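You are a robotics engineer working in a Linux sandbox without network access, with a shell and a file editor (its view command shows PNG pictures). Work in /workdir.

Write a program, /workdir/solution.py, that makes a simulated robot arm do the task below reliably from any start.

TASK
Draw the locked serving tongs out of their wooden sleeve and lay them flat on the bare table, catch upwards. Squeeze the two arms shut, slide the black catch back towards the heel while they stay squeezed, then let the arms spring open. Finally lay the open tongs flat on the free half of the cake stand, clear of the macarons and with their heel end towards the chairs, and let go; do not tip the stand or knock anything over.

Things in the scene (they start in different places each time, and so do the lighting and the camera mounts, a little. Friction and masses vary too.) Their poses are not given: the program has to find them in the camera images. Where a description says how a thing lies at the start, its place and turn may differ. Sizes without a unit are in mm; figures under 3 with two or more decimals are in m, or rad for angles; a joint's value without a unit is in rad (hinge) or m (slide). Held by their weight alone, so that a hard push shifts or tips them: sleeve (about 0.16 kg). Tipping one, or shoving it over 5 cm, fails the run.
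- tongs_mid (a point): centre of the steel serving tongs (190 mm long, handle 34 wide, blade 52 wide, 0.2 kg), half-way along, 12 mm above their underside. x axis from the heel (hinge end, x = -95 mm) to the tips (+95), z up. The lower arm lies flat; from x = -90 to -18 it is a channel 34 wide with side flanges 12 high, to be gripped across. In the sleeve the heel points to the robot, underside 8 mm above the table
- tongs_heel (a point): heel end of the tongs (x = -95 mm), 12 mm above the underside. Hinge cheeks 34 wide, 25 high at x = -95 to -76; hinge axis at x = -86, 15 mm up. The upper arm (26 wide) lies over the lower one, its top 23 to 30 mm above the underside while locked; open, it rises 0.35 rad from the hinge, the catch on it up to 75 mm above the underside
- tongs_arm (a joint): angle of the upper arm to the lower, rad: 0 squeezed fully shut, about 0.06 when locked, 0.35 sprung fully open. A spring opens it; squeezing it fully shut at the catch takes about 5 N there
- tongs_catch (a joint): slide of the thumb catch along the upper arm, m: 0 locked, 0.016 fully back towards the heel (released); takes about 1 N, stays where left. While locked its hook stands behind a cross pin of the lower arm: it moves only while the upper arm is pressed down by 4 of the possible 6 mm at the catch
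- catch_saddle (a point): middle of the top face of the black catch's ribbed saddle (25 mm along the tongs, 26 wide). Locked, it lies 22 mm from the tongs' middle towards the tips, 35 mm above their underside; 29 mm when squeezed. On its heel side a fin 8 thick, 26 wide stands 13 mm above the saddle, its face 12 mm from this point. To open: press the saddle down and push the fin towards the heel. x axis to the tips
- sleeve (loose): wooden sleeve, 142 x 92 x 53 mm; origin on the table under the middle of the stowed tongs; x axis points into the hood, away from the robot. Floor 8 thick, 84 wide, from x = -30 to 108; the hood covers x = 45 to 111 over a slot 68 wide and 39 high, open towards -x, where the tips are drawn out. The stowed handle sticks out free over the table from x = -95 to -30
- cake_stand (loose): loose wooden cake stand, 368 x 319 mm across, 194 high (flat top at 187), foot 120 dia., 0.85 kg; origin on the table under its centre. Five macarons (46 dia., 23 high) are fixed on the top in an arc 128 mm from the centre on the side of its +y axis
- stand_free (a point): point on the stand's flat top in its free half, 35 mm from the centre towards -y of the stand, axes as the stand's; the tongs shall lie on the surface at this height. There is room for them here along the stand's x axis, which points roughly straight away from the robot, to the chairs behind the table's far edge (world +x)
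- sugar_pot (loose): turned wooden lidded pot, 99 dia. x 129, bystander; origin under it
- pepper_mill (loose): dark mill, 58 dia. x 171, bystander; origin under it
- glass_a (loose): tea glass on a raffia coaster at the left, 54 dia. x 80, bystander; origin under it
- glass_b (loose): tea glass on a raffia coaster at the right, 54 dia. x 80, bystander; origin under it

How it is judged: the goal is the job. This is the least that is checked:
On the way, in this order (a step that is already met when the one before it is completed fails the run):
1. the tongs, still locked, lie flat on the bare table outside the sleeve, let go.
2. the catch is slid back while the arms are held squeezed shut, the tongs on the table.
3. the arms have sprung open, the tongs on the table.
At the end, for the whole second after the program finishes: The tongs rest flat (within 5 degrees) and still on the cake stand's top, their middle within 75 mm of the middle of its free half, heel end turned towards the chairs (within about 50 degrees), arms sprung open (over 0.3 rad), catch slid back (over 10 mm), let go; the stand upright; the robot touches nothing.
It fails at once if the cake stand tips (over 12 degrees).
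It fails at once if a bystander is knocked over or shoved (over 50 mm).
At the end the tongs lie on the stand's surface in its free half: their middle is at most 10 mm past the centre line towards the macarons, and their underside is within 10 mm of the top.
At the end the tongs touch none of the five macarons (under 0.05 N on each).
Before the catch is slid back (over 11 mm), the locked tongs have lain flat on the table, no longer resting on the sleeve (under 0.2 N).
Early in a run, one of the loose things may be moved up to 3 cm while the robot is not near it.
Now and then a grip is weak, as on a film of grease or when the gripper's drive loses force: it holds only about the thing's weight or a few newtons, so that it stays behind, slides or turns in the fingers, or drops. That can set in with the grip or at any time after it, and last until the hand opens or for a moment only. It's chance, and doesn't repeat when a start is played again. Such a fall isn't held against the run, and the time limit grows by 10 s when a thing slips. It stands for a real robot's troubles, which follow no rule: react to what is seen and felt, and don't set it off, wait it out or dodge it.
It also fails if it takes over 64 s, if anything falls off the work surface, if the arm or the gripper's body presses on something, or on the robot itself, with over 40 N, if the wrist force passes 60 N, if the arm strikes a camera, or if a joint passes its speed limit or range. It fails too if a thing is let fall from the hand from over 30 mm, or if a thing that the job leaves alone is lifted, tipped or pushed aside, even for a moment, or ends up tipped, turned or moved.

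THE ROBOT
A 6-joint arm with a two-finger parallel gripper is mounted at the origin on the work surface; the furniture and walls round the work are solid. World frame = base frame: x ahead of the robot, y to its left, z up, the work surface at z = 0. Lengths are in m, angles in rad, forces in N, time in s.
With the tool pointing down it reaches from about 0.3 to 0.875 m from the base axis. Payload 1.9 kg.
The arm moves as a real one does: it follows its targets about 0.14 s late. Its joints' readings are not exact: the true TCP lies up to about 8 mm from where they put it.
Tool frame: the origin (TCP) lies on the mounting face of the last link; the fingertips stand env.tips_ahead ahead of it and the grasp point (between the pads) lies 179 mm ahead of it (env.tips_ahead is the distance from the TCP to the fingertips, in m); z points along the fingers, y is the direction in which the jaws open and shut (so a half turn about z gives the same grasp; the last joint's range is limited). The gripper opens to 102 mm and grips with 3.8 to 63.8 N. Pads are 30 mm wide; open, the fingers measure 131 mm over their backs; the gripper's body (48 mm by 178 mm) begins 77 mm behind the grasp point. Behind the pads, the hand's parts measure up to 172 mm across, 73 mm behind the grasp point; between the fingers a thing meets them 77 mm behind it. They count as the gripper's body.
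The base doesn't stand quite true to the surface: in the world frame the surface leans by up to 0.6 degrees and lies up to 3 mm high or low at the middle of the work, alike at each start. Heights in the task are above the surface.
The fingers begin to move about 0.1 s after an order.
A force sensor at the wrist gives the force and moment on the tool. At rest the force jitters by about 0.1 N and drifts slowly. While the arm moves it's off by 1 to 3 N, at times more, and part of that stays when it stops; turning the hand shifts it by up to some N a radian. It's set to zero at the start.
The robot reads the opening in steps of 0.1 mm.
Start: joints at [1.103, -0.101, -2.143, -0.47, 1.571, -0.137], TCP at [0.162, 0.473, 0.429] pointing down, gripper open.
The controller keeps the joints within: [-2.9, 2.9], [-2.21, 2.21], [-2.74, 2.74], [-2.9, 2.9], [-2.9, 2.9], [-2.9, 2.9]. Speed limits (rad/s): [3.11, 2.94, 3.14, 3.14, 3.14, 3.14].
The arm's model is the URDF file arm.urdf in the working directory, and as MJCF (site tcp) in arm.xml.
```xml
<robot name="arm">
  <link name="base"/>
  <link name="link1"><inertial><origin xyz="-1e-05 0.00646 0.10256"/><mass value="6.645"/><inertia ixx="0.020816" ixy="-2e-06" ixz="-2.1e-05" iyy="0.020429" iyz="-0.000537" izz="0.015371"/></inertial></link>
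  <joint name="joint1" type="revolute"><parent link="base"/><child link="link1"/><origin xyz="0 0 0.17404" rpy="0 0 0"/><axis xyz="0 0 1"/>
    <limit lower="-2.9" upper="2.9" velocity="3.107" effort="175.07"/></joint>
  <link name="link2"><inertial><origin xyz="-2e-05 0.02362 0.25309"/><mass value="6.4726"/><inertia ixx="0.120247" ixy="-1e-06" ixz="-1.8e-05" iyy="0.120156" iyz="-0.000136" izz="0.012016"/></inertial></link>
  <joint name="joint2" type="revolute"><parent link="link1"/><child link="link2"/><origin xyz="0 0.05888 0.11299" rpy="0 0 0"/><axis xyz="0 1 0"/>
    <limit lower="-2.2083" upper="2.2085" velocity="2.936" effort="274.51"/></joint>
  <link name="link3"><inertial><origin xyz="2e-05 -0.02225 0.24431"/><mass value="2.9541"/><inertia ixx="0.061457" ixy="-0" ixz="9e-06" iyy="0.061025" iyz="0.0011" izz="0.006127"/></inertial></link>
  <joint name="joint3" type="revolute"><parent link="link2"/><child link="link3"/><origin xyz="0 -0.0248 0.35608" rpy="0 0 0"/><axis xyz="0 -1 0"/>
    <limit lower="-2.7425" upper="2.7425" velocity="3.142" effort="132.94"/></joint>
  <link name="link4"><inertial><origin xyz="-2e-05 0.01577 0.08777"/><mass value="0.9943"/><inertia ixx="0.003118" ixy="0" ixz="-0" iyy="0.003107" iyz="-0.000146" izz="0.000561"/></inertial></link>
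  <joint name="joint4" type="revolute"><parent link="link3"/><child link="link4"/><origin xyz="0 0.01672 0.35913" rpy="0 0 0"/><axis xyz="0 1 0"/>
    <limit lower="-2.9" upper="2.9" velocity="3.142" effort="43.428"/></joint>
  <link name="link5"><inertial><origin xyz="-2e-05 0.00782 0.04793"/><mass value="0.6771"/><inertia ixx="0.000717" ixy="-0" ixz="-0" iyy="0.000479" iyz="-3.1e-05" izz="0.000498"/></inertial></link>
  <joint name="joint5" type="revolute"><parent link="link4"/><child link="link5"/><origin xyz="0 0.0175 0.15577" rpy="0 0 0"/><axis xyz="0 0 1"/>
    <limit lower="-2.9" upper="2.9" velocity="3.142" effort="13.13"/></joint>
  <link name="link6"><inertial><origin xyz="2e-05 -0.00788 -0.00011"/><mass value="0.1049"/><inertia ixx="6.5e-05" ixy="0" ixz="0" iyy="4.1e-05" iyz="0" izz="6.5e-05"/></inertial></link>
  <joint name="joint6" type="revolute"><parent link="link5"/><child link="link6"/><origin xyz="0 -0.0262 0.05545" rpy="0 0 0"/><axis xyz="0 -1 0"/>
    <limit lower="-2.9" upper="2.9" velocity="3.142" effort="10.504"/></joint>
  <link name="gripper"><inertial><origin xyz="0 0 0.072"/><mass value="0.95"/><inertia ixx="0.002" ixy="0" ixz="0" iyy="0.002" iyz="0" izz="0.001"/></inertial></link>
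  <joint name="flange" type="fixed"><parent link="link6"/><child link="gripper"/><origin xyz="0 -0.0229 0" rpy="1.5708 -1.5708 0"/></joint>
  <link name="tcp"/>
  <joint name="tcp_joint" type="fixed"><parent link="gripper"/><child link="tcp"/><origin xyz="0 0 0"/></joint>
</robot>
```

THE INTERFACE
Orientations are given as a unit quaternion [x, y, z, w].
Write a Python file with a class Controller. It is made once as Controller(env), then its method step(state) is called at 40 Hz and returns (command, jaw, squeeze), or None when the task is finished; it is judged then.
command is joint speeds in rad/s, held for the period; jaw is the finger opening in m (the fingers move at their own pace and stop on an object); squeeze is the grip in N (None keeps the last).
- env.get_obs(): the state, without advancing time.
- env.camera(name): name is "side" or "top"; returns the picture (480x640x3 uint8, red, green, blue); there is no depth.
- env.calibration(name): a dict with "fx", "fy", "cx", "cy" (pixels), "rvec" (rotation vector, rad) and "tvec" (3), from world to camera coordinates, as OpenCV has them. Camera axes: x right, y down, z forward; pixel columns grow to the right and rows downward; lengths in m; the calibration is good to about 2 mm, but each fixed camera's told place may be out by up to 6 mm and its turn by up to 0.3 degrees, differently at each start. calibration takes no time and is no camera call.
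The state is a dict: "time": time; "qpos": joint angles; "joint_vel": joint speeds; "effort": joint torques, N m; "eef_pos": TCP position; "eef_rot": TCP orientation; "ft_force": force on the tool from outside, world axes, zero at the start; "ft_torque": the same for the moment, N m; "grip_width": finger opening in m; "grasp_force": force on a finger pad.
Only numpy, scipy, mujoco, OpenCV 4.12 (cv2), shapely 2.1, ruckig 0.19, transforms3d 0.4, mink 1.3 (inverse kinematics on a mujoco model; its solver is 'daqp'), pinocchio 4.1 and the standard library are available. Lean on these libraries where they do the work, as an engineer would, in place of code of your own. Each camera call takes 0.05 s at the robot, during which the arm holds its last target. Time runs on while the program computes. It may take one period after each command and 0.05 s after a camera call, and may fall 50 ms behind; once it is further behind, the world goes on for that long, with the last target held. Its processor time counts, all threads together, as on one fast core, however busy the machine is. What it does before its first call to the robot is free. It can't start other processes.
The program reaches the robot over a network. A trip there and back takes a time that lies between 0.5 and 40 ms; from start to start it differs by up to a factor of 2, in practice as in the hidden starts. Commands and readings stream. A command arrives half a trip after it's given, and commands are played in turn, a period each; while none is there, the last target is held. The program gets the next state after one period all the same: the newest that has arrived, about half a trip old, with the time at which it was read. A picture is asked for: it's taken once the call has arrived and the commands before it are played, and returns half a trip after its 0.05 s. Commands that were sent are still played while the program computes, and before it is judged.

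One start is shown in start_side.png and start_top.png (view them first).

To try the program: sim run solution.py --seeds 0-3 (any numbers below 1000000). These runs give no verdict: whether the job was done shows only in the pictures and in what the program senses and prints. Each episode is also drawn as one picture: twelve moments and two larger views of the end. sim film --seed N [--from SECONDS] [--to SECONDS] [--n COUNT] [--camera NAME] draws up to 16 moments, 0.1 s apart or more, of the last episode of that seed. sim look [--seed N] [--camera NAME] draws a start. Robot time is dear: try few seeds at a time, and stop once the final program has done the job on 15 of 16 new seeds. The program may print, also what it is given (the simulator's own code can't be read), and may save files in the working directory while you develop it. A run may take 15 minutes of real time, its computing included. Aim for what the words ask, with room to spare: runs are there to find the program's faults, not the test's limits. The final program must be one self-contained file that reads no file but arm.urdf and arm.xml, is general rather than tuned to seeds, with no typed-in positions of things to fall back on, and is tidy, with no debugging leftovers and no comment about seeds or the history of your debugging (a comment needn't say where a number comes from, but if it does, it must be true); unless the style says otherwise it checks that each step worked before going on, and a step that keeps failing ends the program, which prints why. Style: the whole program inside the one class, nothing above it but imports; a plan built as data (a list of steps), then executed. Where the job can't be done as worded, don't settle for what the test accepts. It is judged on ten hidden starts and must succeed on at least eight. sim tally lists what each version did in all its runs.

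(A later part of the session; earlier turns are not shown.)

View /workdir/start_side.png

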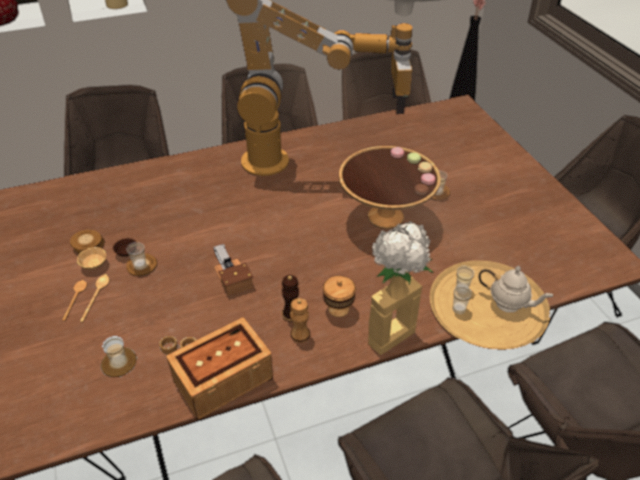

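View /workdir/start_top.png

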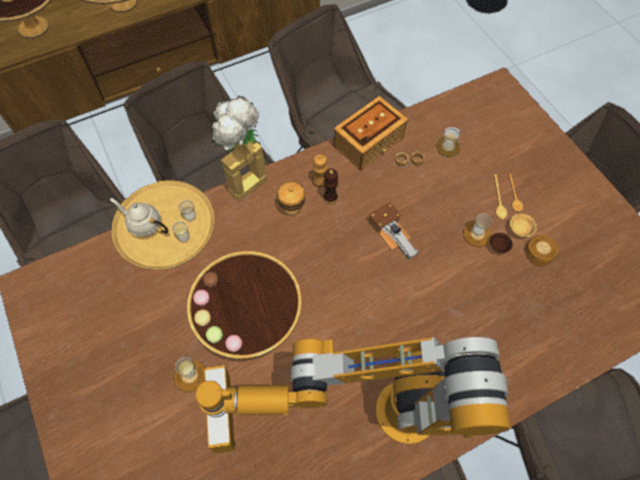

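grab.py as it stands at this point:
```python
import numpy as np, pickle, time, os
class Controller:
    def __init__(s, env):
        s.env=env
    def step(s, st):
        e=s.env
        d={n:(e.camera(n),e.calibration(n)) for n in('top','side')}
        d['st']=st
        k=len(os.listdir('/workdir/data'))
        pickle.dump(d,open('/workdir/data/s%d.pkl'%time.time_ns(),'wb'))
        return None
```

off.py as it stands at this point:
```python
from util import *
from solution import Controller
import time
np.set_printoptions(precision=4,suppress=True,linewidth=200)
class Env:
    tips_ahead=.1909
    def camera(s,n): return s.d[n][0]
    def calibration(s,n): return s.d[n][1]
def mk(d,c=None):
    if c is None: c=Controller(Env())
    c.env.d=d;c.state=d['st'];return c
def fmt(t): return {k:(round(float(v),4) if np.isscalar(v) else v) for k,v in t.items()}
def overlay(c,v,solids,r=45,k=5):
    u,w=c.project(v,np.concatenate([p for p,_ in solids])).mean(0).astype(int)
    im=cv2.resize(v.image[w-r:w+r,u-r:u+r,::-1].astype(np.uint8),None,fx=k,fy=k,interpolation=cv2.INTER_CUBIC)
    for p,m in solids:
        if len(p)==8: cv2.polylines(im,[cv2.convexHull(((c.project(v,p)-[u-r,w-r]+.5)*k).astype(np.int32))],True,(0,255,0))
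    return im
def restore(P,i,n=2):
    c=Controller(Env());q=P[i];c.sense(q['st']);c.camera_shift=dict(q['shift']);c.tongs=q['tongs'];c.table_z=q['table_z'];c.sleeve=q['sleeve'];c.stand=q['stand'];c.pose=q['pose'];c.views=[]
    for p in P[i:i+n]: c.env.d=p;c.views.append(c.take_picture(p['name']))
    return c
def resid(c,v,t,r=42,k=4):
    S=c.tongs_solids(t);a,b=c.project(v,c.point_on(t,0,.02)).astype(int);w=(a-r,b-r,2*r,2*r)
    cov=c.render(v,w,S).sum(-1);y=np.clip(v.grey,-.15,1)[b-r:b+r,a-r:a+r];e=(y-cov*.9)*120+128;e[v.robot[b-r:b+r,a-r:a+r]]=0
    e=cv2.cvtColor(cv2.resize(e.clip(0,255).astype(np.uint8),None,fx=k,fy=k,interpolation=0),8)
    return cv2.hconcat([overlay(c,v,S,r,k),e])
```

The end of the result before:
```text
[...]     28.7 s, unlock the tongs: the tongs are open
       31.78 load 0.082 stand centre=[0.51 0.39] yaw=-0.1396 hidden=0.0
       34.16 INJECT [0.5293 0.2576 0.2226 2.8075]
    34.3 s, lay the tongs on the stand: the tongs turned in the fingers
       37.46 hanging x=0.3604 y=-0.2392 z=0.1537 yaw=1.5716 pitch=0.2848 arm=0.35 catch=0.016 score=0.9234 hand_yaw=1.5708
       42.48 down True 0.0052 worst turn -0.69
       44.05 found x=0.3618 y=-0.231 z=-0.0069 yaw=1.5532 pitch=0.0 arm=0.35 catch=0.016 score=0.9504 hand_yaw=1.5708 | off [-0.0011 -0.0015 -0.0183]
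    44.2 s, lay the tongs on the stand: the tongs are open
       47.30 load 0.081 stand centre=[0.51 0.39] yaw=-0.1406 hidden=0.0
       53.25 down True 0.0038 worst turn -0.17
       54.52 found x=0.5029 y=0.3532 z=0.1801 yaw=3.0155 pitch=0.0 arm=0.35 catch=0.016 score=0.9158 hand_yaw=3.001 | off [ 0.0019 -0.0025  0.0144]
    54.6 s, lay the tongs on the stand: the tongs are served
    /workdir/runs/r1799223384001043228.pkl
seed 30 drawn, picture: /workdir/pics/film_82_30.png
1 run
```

```bash
cd /workdir; source mk.sh; mk H weak 99 "s.tongs['arm']>.1 and s.pose[2]>.2 and s.pose[1]>s.target['y']-.035";  sim run inj_H.py --seeds 31 | grep -v "reg " | tail -n +12; md5sum solution.py; sim run solution.py --seeds 5000-5007
```

```text
       23.63 found x=0.4285 y=-0.262 z=-0.0091 yaw=1.5839 pitch=0.0 arm=0.06 catch=0.0 score=0.9586 hand_yaw=1.5708 | off [-0.002   0.0015  0.0132]
    23.8 s, draw the tongs out and lay them on the table: the tongs are locked
       29.02 shut: table -0.0078 (was -0.0091)
       33.92 found x=0.4302 y=-0.2733 z=-0.0078 yaw=1.5986 pitch=0.0 arm=0.35 catch=0.016 score=0.9385 hand_yaw=1.5708 | off [-0.0043 -0.0015  0.0147]
    34.1 s, unlock the tongs: the tongs are open
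       37.26 load 0.080 stand centre=[0.45  0.325] yaw=0.3265 hidden=0.0
       39.73 INJECT [0.5059 0.2551 0.2217 0.182 ]
    39.9 s, lay the tongs on the stand: the tongs turned in the fingers
       43.61 down True 0.0060 worst turn -0.97
       45.16 found x=0.4628 y=0.2902 z=0.1792 yaw=3.4686 pitch=0.0 arm=0.35 catch=0.016 score=0.8982 hand_yaw=1.5708 | off [-0.001  -0.0029  0.0005]
    45.3 s, lay the tongs on the stand: the tongs are served
    /workdir/runs/r1799223464355507906.pkl
seed 31 drawn, picture: /workdir/pics/film_83_31.png
1 run
a73cc618ba1a153af6d3efc495aa669d  solution.py
seed 5000: ran (40.08 s, 0.34 s of it while the program computed)
  peaks (forces smoothed over 0.04 s; joint_speed as a share of its limit): {'wrist_N': 12.78, 'joint_speed': 0.65}
  printed:
    3.4 s, find the tongs and the stand: the tongs are stowed
    19.4 s, draw the tongs out and lay them on the table: the tongs are locked
    28.4 s, unlock the tongs: the tongs are open
    38.8 s, lay the tongs on the stand: the tongs are served
seed 5001: ran (39.46 s, 0.38 s of it while the program computed)
  peaks (forces smoothed over 0.04 s; joint_speed as a share of its limit): {'wrist_N': 12.62, 'joint_speed': 0.73}
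  printed:
    4.1 s, find the tongs and the stand: the tongs are stowed
    17.6 s, draw the tongs out and lay them on the table: the tongs are locked
    28.0 s, unlock the tongs: the tongs are open
    38.2 s, lay the tongs on the stand: the tongs are served
seed 5002: ran (37.68 s, 0.23 s of it while the program computed)
  peaks (forces smoothed over 0.04 s; joint_speed as a share of its limit): {'wrist_N': 15.14, 'joint_speed': 0.63}
  printed:
    3.9 s, find the tongs and the stand: the tongs are stowed
    17.3 s, draw the tongs out and lay them on the table: the tongs are locked
    26.4 s, unlock the tongs: the tongs are open
    36.4 s, lay the tongs on the stand: the tongs are served
seed 5003: ran (48.55 s, 0.39 s of it while the program computed)
  peaks (forces smoothed over 0.04 s; joint_speed as a share of its limit): {'wrist_N': 9.5, 'joint_speed': 0.72}
  printed:
    4.2 s, find the tongs and the stand: the tongs are stowed
    13.8 s, draw the tongs out and lay them on the table: the tongs did not come up with the hand
    17.2 s, draw the tongs out and lay them on the table: the tongs are stowed
    26.3 s, draw the tongs out and lay them on the table: the tongs are locked
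    36.8 s, unlock the tongs: the tongs are open
    47.2 s, lay the tongs on the stand: the tongs are served
seed 5004: ran (45.7 s, 0.46 s of it while the program computed)
  peaks (forces smoothed over 0.04 s; joint_speed as a share of its limit): {'wrist_N': 13.7, 'joint_speed': 0.74}
  printed:
    3.9 s, find the tongs and the stand: the tongs are stowed
    10.8 s, draw the tongs out and lay them on the table: the tongs did not come up with the hand
    14.2 s, draw the tongs out and lay them on the table: the tongs are stowed
    24.1 s, draw the tongs out and lay them on the table: the tongs are locked
    34.5 s, unlock the tongs: the tongs are open
    44.4 s, lay the tongs on the stand: the tongs are served
seed 5005: ran (39.47 s, 0.58 s of it while the program computed)
  peaks (forces smoothed over 0.04 s; joint_speed as a share of its limit): {'wrist_N': 11.59, 'joint_speed': 0.62}
  printed:
    4.0 s, find the tongs and the stand: the tongs are stowed
    4.0 s, draw the tongs out and lay them on the table: the tongs lie too near the stand for the hand
    4.9 s, draw the tongs out and lay them on the table: the tongs are stowed
    19.1 s, draw the tongs out and lay them on the table: the tongs are locked
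    28.2 s, unlock the tongs: the tongs are open
    38.2 s, lay the tongs on the stand: the tongs are served
seed 5006: ran (37.48 s, 0.39 s of it while the program computed)
  peaks (forces smoothed over 0.04 s; joint_speed as a share of its limit): {'wrist_N': 15.99, 'joint_speed': 0.64}
  printed:
    4.1 s, find the tongs and the stand: the tongs are stowed
    17.2 s, draw the tongs out and lay them on the table: the tongs are locked
    26.2 s, unlock the tongs: the tongs are open
    36.2 s, lay the tongs on the stand: the tongs are served
seed 5007: ran (40.06 s, 0.38 s of it while the program computed)
  peaks (forces smoothed over 0.04 s; joint_speed as a share of its limit): {'wrist_N': 8.74, 'joint_speed': 0.72}
  printed:
    4.1 s, find the tongs and the stand: the tongs are stowed
    18.1 s, draw the tongs out and lay them on the table: the tongs are locked
    28.5 s, unlock the tongs: the tongs are open
    38.8 s, lay the tongs on the stand: the tongs are served
seed 5000 drawn, picture: /workdir/pics/film_91_5000.png
seed 5001 drawn, picture: /workdir/pics/film_91_5001.png
seed 5002 drawn, picture: /workdir/pics/film_91_5002.png
seed 5003 drawn, picture: /workdir/pics/film_91_5003.png
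seed 5004 drawn, picture: /workdir/pics/film_91_5004.png
seed 5005 drawn, picture: /workdir/pics/film_91_5005.png
seed 5006 drawn, picture: /workdir/pics/film_91_5006.png
seed 5007 drawn, picture: /workdir/pics/film_91_5007.png
8 run
```

View /workdir/pics/film_91_5005.png

```bash
cd /workdir; sim film --seed 5005 --from 0 --to 12 --n 6 --camera top; sim run grab.py --seeds 5005 >/dev/null; python - <<'E'
from off import *
d=load()[-1];c=Controller(Env());c.env.d=d;c.sense(d['st']);c.pose=c.fingertips();list(c.survey());print(fmt(c.tongs),c.stand)
t=c.tongs
for gx in(-.052,-.065,-.075):
  g=c.point_on(t,gx,0);st=(c.stand['centre']-g[:2])@c.tongs_turn(t)[:2,:2];print(st,np.linalg.norm(np.clip(np.abs(st)-[.03,.089],0,None))-.166)
E
```

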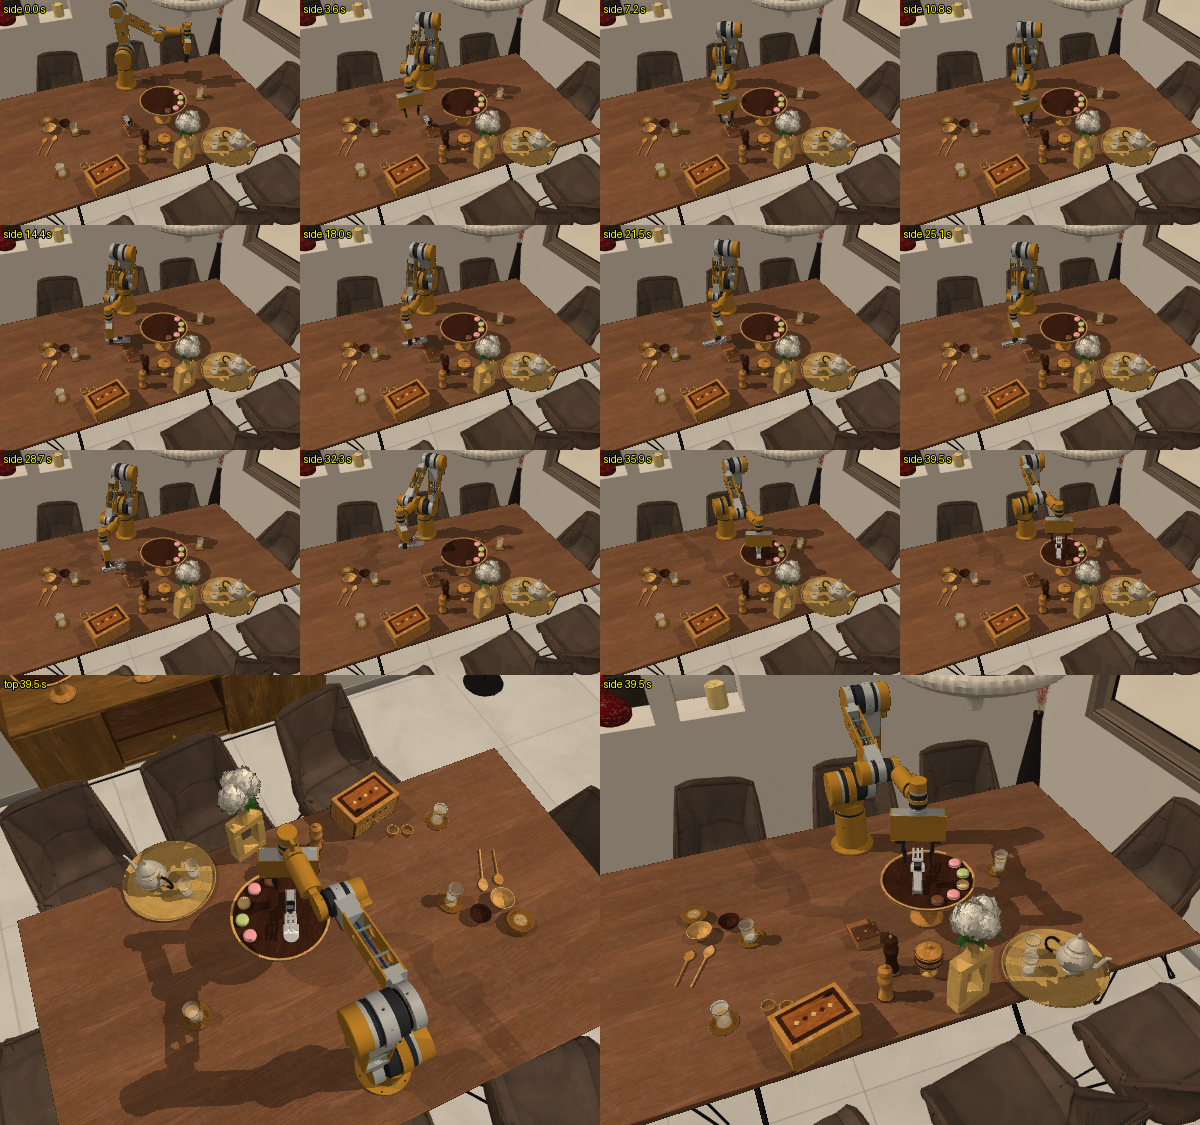

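```text
picture: /workdir/pics/part_0_5005.png
{'x': 0.5122, 'y': -0.1347, 'z': 0.008, 'yaw': 0.0553, 'pitch': 0.0, 'arm': 0.06, 'catch': 0.0, 'score': 0.948} {'centre': array([0.53, 0.12]), 'yaw': np.float64(-0.6458373608772505), 'hidden': np.float32(0.0)}
[0.0838 0.2534] 0.006946827443504472
[0.0968 0.2534] 0.011424499226088014
[0.1068 0.2534] 0.015428385121579319
```

```bash
cd /workdir; python - <<'E'
from off import *
S=[];T=[]
for d in load():
    c=Controller(Env());c.env.d=d;c.sense(d['st']);c.pose=c.fingertips();list(c.survey());S.append(c.stand['centre']);T.append(c.tongs)
def gap(t,s,gx):
    g=c.point_on(t,gx,0);st=(s-g[:2])@c.tongs_turn(t)[:2,:2];return np.linalg.norm(np.clip(np.abs(st)-[.024,.089],0,None))-.172
def G(t,s): return [gap(t,s,-.052),gap(t,s,-.075),min(gap(t,s,-.052-a) for a in np.linspace(0,.11,6)),min(gap(t,s,-.052-a) for a in np.linspace(0,.075,6))]
R=np.array([G(t,s) for t,s in zip(T,S)]);print(len(R));print(R[np.argsort(R[:,2])[:6]])
M=np.array([G(t,s) for t in T for s in S]);print('independent pairs: share <0',(M<0).mean(0),'<.01',(M<.01).mean(0))
E
```

```text
53
[[0.0029 0.012  0.0029 0.0029]
 [0.0341 0.0371 0.0341 0.0341]
 [0.04   0.0499 0.04   0.04  ]
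 [0.0448 0.0524 0.0448 0.0448]
 [0.0688 0.0634 0.0591 0.0591]
 [0.0912 0.0824 0.0667 0.0694]]
independent pairs: share <0 [0.0057 0.005  0.0121 0.0096] <.01 [0.011  0.0114 0.0189 0.0178]
```

```bash
cd /workdir; md5sum solution.py; sim run solution.py --seeds 5008-5015 | grep -v picture; python - <<'E'
import cv2,glob,numpy as np
T=[]
for s in range(5000,5016):
    im=cv2.imread(sorted(glob.glob('pics/film_*_%d.png'%s))[-1]);a=im[815:1005,170:420];b=im[820:1010,800:1050]
    r=cv2.resize(cv2.hconcat([a,b]),None,fx=1.25,fy=1.25,interpolation=cv2.INTER_CUBIC);r=cv2.convertScaleAbs(r,alpha=1.4);cv2.putText(r,str(s),(5,20),0,.6,(0,255,255),2);T.append(r)
T+=[T[0]*0]*2
cv2.imwrite('z.png',cv2.vconcat([cv2.hconcat(T[i:i+3]) for i in range(0,18,3)]))
E
```

View /workdir/z.png

```text
a73cc618ba1a153af6d3efc495aa669d  solution.py
seed 5008: ran (39.58 s, 0.35 s of it while the program computed)
  peaks (forces smoothed over 0.04 s; joint_speed as a share of its limit): {'wrist_N': 10.02, 'joint_speed': 0.72}
  printed:
    4.0 s, find the tongs and the stand: the tongs are stowed
    17.7 s, draw the tongs out and lay them on the table: the tongs are locked
    28.2 s, unlock the tongs: the tongs are open
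    38.3 s, lay the tongs on the stand: the tongs are served
seed 5009: ran (41.92 s, 0.33 s of it while the program computed)
  peaks (forces smoothed over 0.04 s; joint_speed as a share of its limit): {'wrist_N': 12.63, 'joint_speed': 0.72}
  printed:
    4.2 s, find the tongs and the stand: the tongs are stowed
    19.9 s, draw the tongs out and lay them on the table: the tongs are locked
    30.4 s, unlock the tongs: the tongs are open
    40.6 s, lay the tongs on the stand: the tongs are served
seed 5010: ran (42.43 s, 0.35 s of it while the program computed)
  peaks (forces smoothed over 0.04 s; joint_speed as a share of its limit): {'wrist_N': 8.78, 'joint_speed': 0.72}
  printed:
    3.7 s, find the tongs and the stand: the tongs are stowed
    20.7 s, draw the tongs out and lay them on the table: the tongs are locked
    31.1 s, unlock the tongs: the tongs are open
    41.1 s, lay the tongs on the stand: the tongs are served
seed 5011: ran (48.68 s, 0.57 s of it while the program computed)
  peaks (forces smoothed over 0.04 s; joint_speed as a share of its limit): {'wrist_N': 14.3, 'joint_speed': 0.73}
  printed:
    3.6 s, find the tongs and the stand: the tongs are stowed
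    19.7 s, draw the tongs out and lay them on the table: the tongs are locked
    30.0 s, unlock the tongs: the tongs are open
    33.1 s, lay the tongs on the stand: the tongs did not come up with the hand
    37.0 s, lay the tongs on the stand: the tongs are open
    47.4 s, lay the tongs on the stand: the tongs are served
seed 5012: ran (48.67 s, 0.53 s of it while the program computed)
  peaks (forces smoothed over 0.04 s; joint_speed as a share of its limit): {'wrist_N': 11.07, 'joint_speed': 0.73}
  printed:
    4.2 s, find the tongs and the stand: the tongs are stowed
    13.5 s, draw the tongs out and lay them on the table: the tongs did not come up with the hand
    17.0 s, draw the tongs out and lay them on the table: the tongs are stowed
    26.9 s, draw the tongs out and lay them on the table: the tongs are locked
    37.2 s, unlock the tongs: the tongs are open
    47.4 s, lay the tongs on the stand: the tongs are served
seed 5013: ran (40.32 s, 0.38 s of it while the program computed)
  peaks (forces smoothed over 0.04 s; joint_speed as a share of its limit): {'wrist_N': 12.1, 'joint_speed': 0.62}
  printed:
    4.0 s, find the tongs and the stand: the tongs are stowed
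    19.9 s, draw the tongs out and lay them on the table: the tongs are locked
    28.9 s, unlock the tongs: the tongs are open
    39.0 s, lay the tongs on the stand: the tongs are served
seed 5014: ran (41.48 s, 0.5 s of it while the program computed)
  peaks (forces smoothed over 0.04 s; joint_speed as a share of its limit): {'wrist_N': 10.29, 'joint_speed': 0.73}
  printed:
    4.3 s, find the tongs and the stand: the tongs are stowed
    19.6 s, draw the tongs out and lay them on the table: the tongs are locked
    30.0 s, unlock the tongs: the tongs are open
    40.2 s, lay the tongs on the stand: the tongs are served
seed 5015: ran (42.28 s, 0.34 s of it while the program computed)
  peaks (forces smoothed over 0.04 s; joint_speed as a share of its limit): {'wrist_N': 9.91, 'joint_speed': 0.72}
  printed:
    4.1 s, find the tongs and the stand: the tongs are stowed
    20.4 s, draw the tongs out and lay them on the table: the tongs are locked
    30.9 s, unlock the tongs: the tongs are open
    41.0 s, lay the tongs on the stand: the tongs are served
8 run
```

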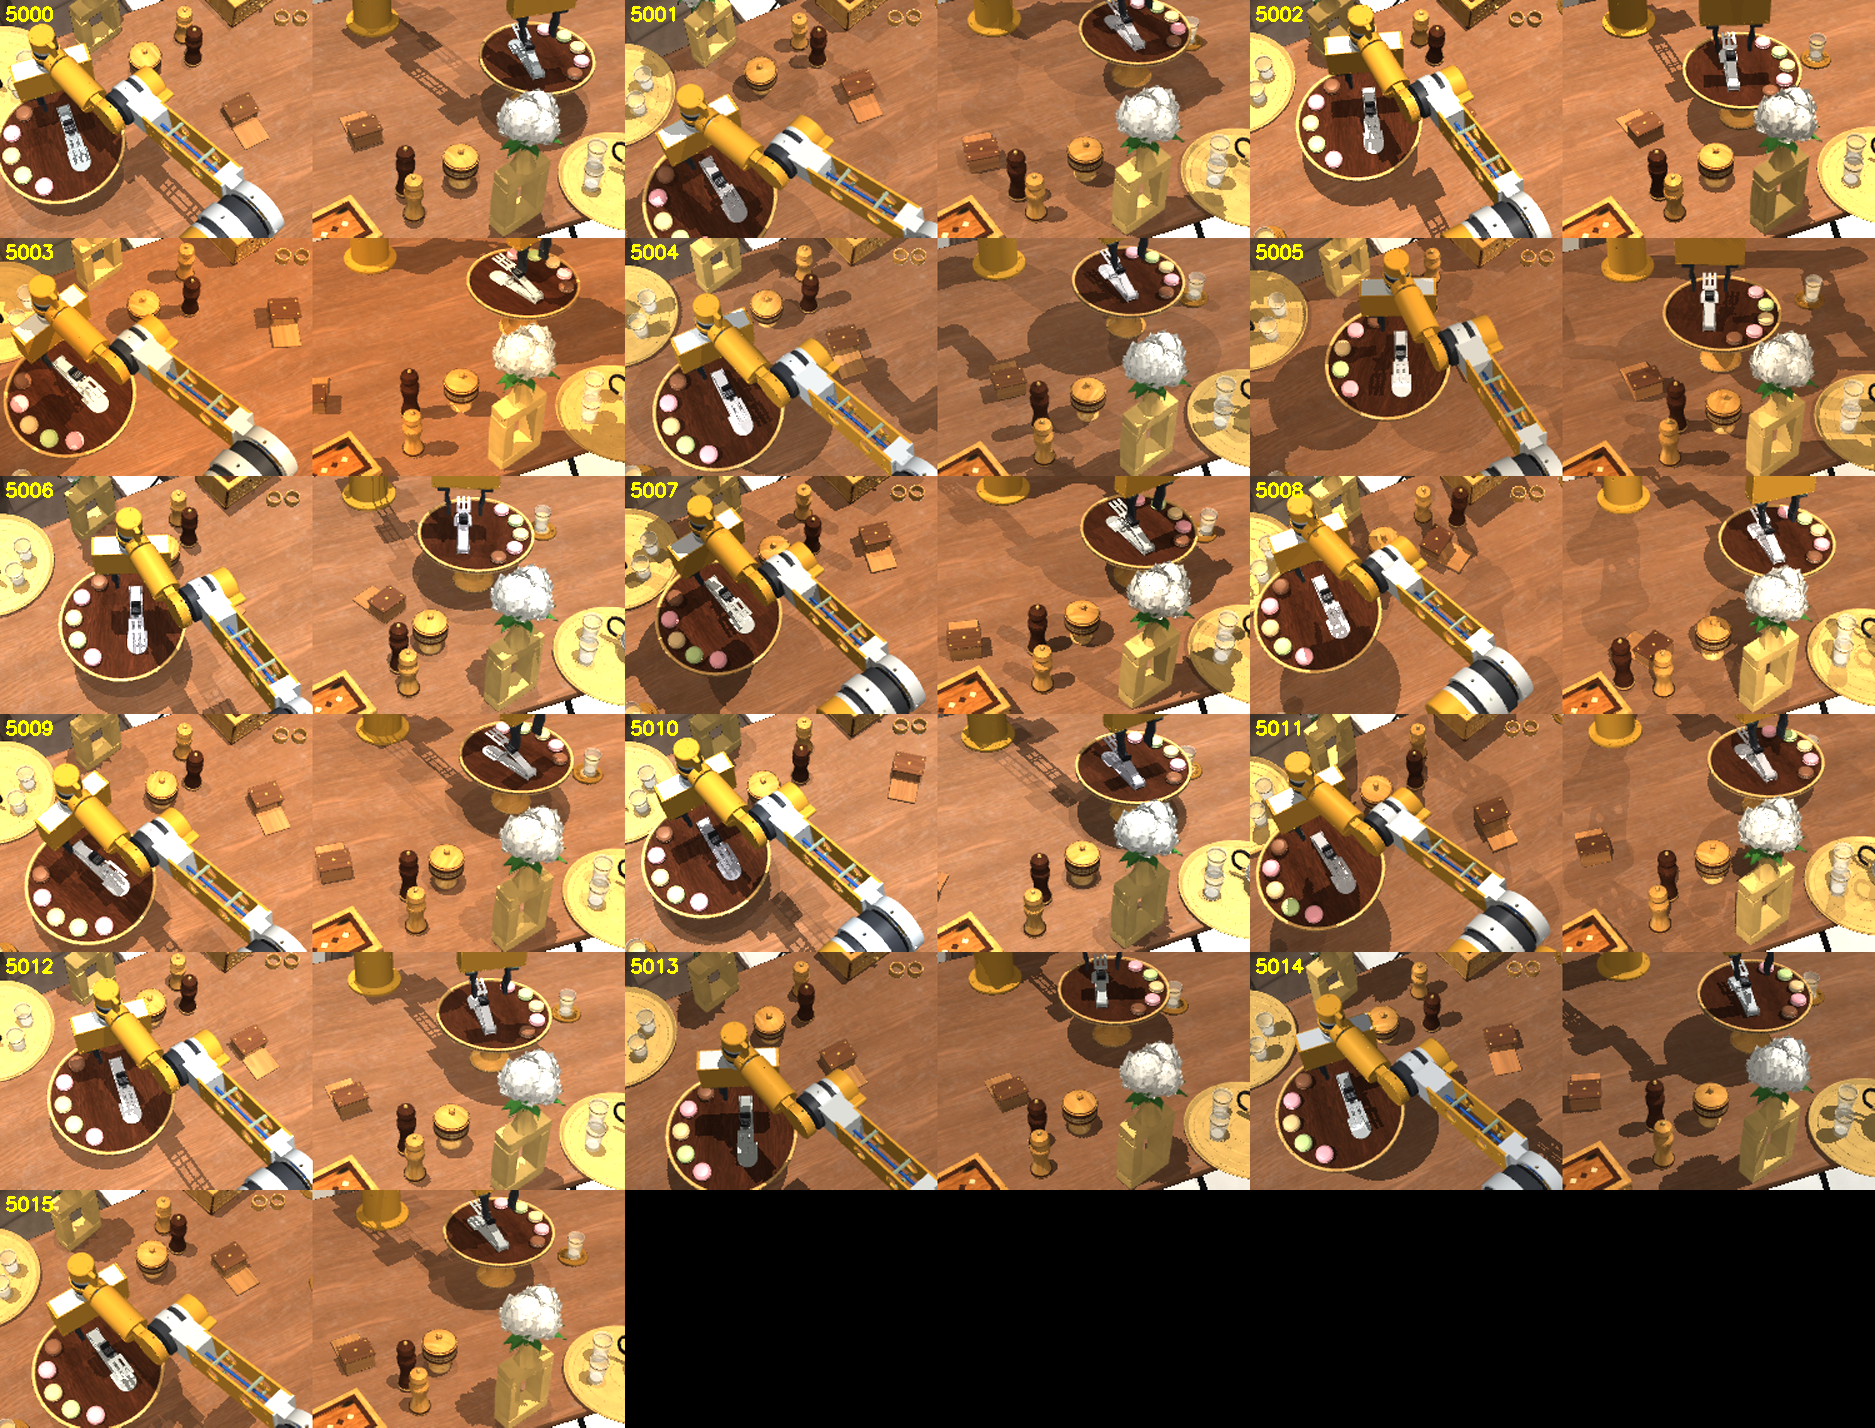

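```bash
cd /workdir; sim tally | tail -25; mkdir -p /tmp/scratch; mv t[0-9]*.py inj*.py dev*.py exp1.py grab.py off.py opt.py plot.py util.py dips.py mk.sh o_*.txt z*.png data runs /tmp/scratch/; rm -rf __pycache__; ls; md5sum solution.py
```

```text
versions 1-9: 30 runs
version 10, inj_E.py: 1 runs, on seeds 23; peak wrist force 11 N, highest fall 43 mm, largest shift of a thing to be left alone 0 mm
version 11, inj_A.py: 1 runs, on seeds 24; peak wrist force 13 N, highest fall 0 mm, largest shift of a thing to be left alone 0 mm
version 12, inj_B.py: 1 runs, on seeds 25; peak wrist force 0 N, highest fall 0 mm, largest shift of a thing to be left alone 0 mm
version 13, inj_C.py: 1 runs, on seeds 26; peak wrist force 9 N, highest fall 0 mm, largest shift of a thing to be left alone 0 mm
version 14, inj_F.py: 1 runs, on seeds 27; peak wrist force 11 N, highest fall 126 mm, largest shift of a thing to be left alone 0 mm
version 15, grab.py: 41 runs, on seeds 100-139,5005; peak wrist force 0 N, highest fall 0 mm, largest shift of a thing to be left alone 0 mm
version 16, dev.py: 4 runs, on seeds 25,113-115; peak wrist force 11 N, highest fall 0 mm, largest shift of a thing to be left alone 0 mm
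version 17, inj_H.py: 1 runs, on seeds 28; peak wrist force 8 N, highest fall 0 mm, largest shift of a thing to be left alone 0 mm
version 18, inj_I.py: 1 runs, on seeds 29; peak wrist force 29 N, highest fall 7 mm, largest shift of a thing to be left alone 0 mm
version 19, inj_J.py: 1 runs, on seeds 30; peak wrist force 14 N, highest fall 0 mm, largest shift of a thing to be left alone 0 mm
version 20, inj_H.py: 1 runs, on seeds 31; peak wrist force 9 N, highest fall 0 mm, largest shift of a thing to be left alone 1 mm
version 21, solution.py as it stands: 16 runs, on seeds 5000-5015; peak wrist force 16 N, highest fall 0 mm, largest shift of a thing to be left alone 0 mm
arm.urdf
arm.xml
pics
solution.py
start_side.png
start_top.png
a73cc618ba1a153af6d3efc495aa669d  solution.py
```

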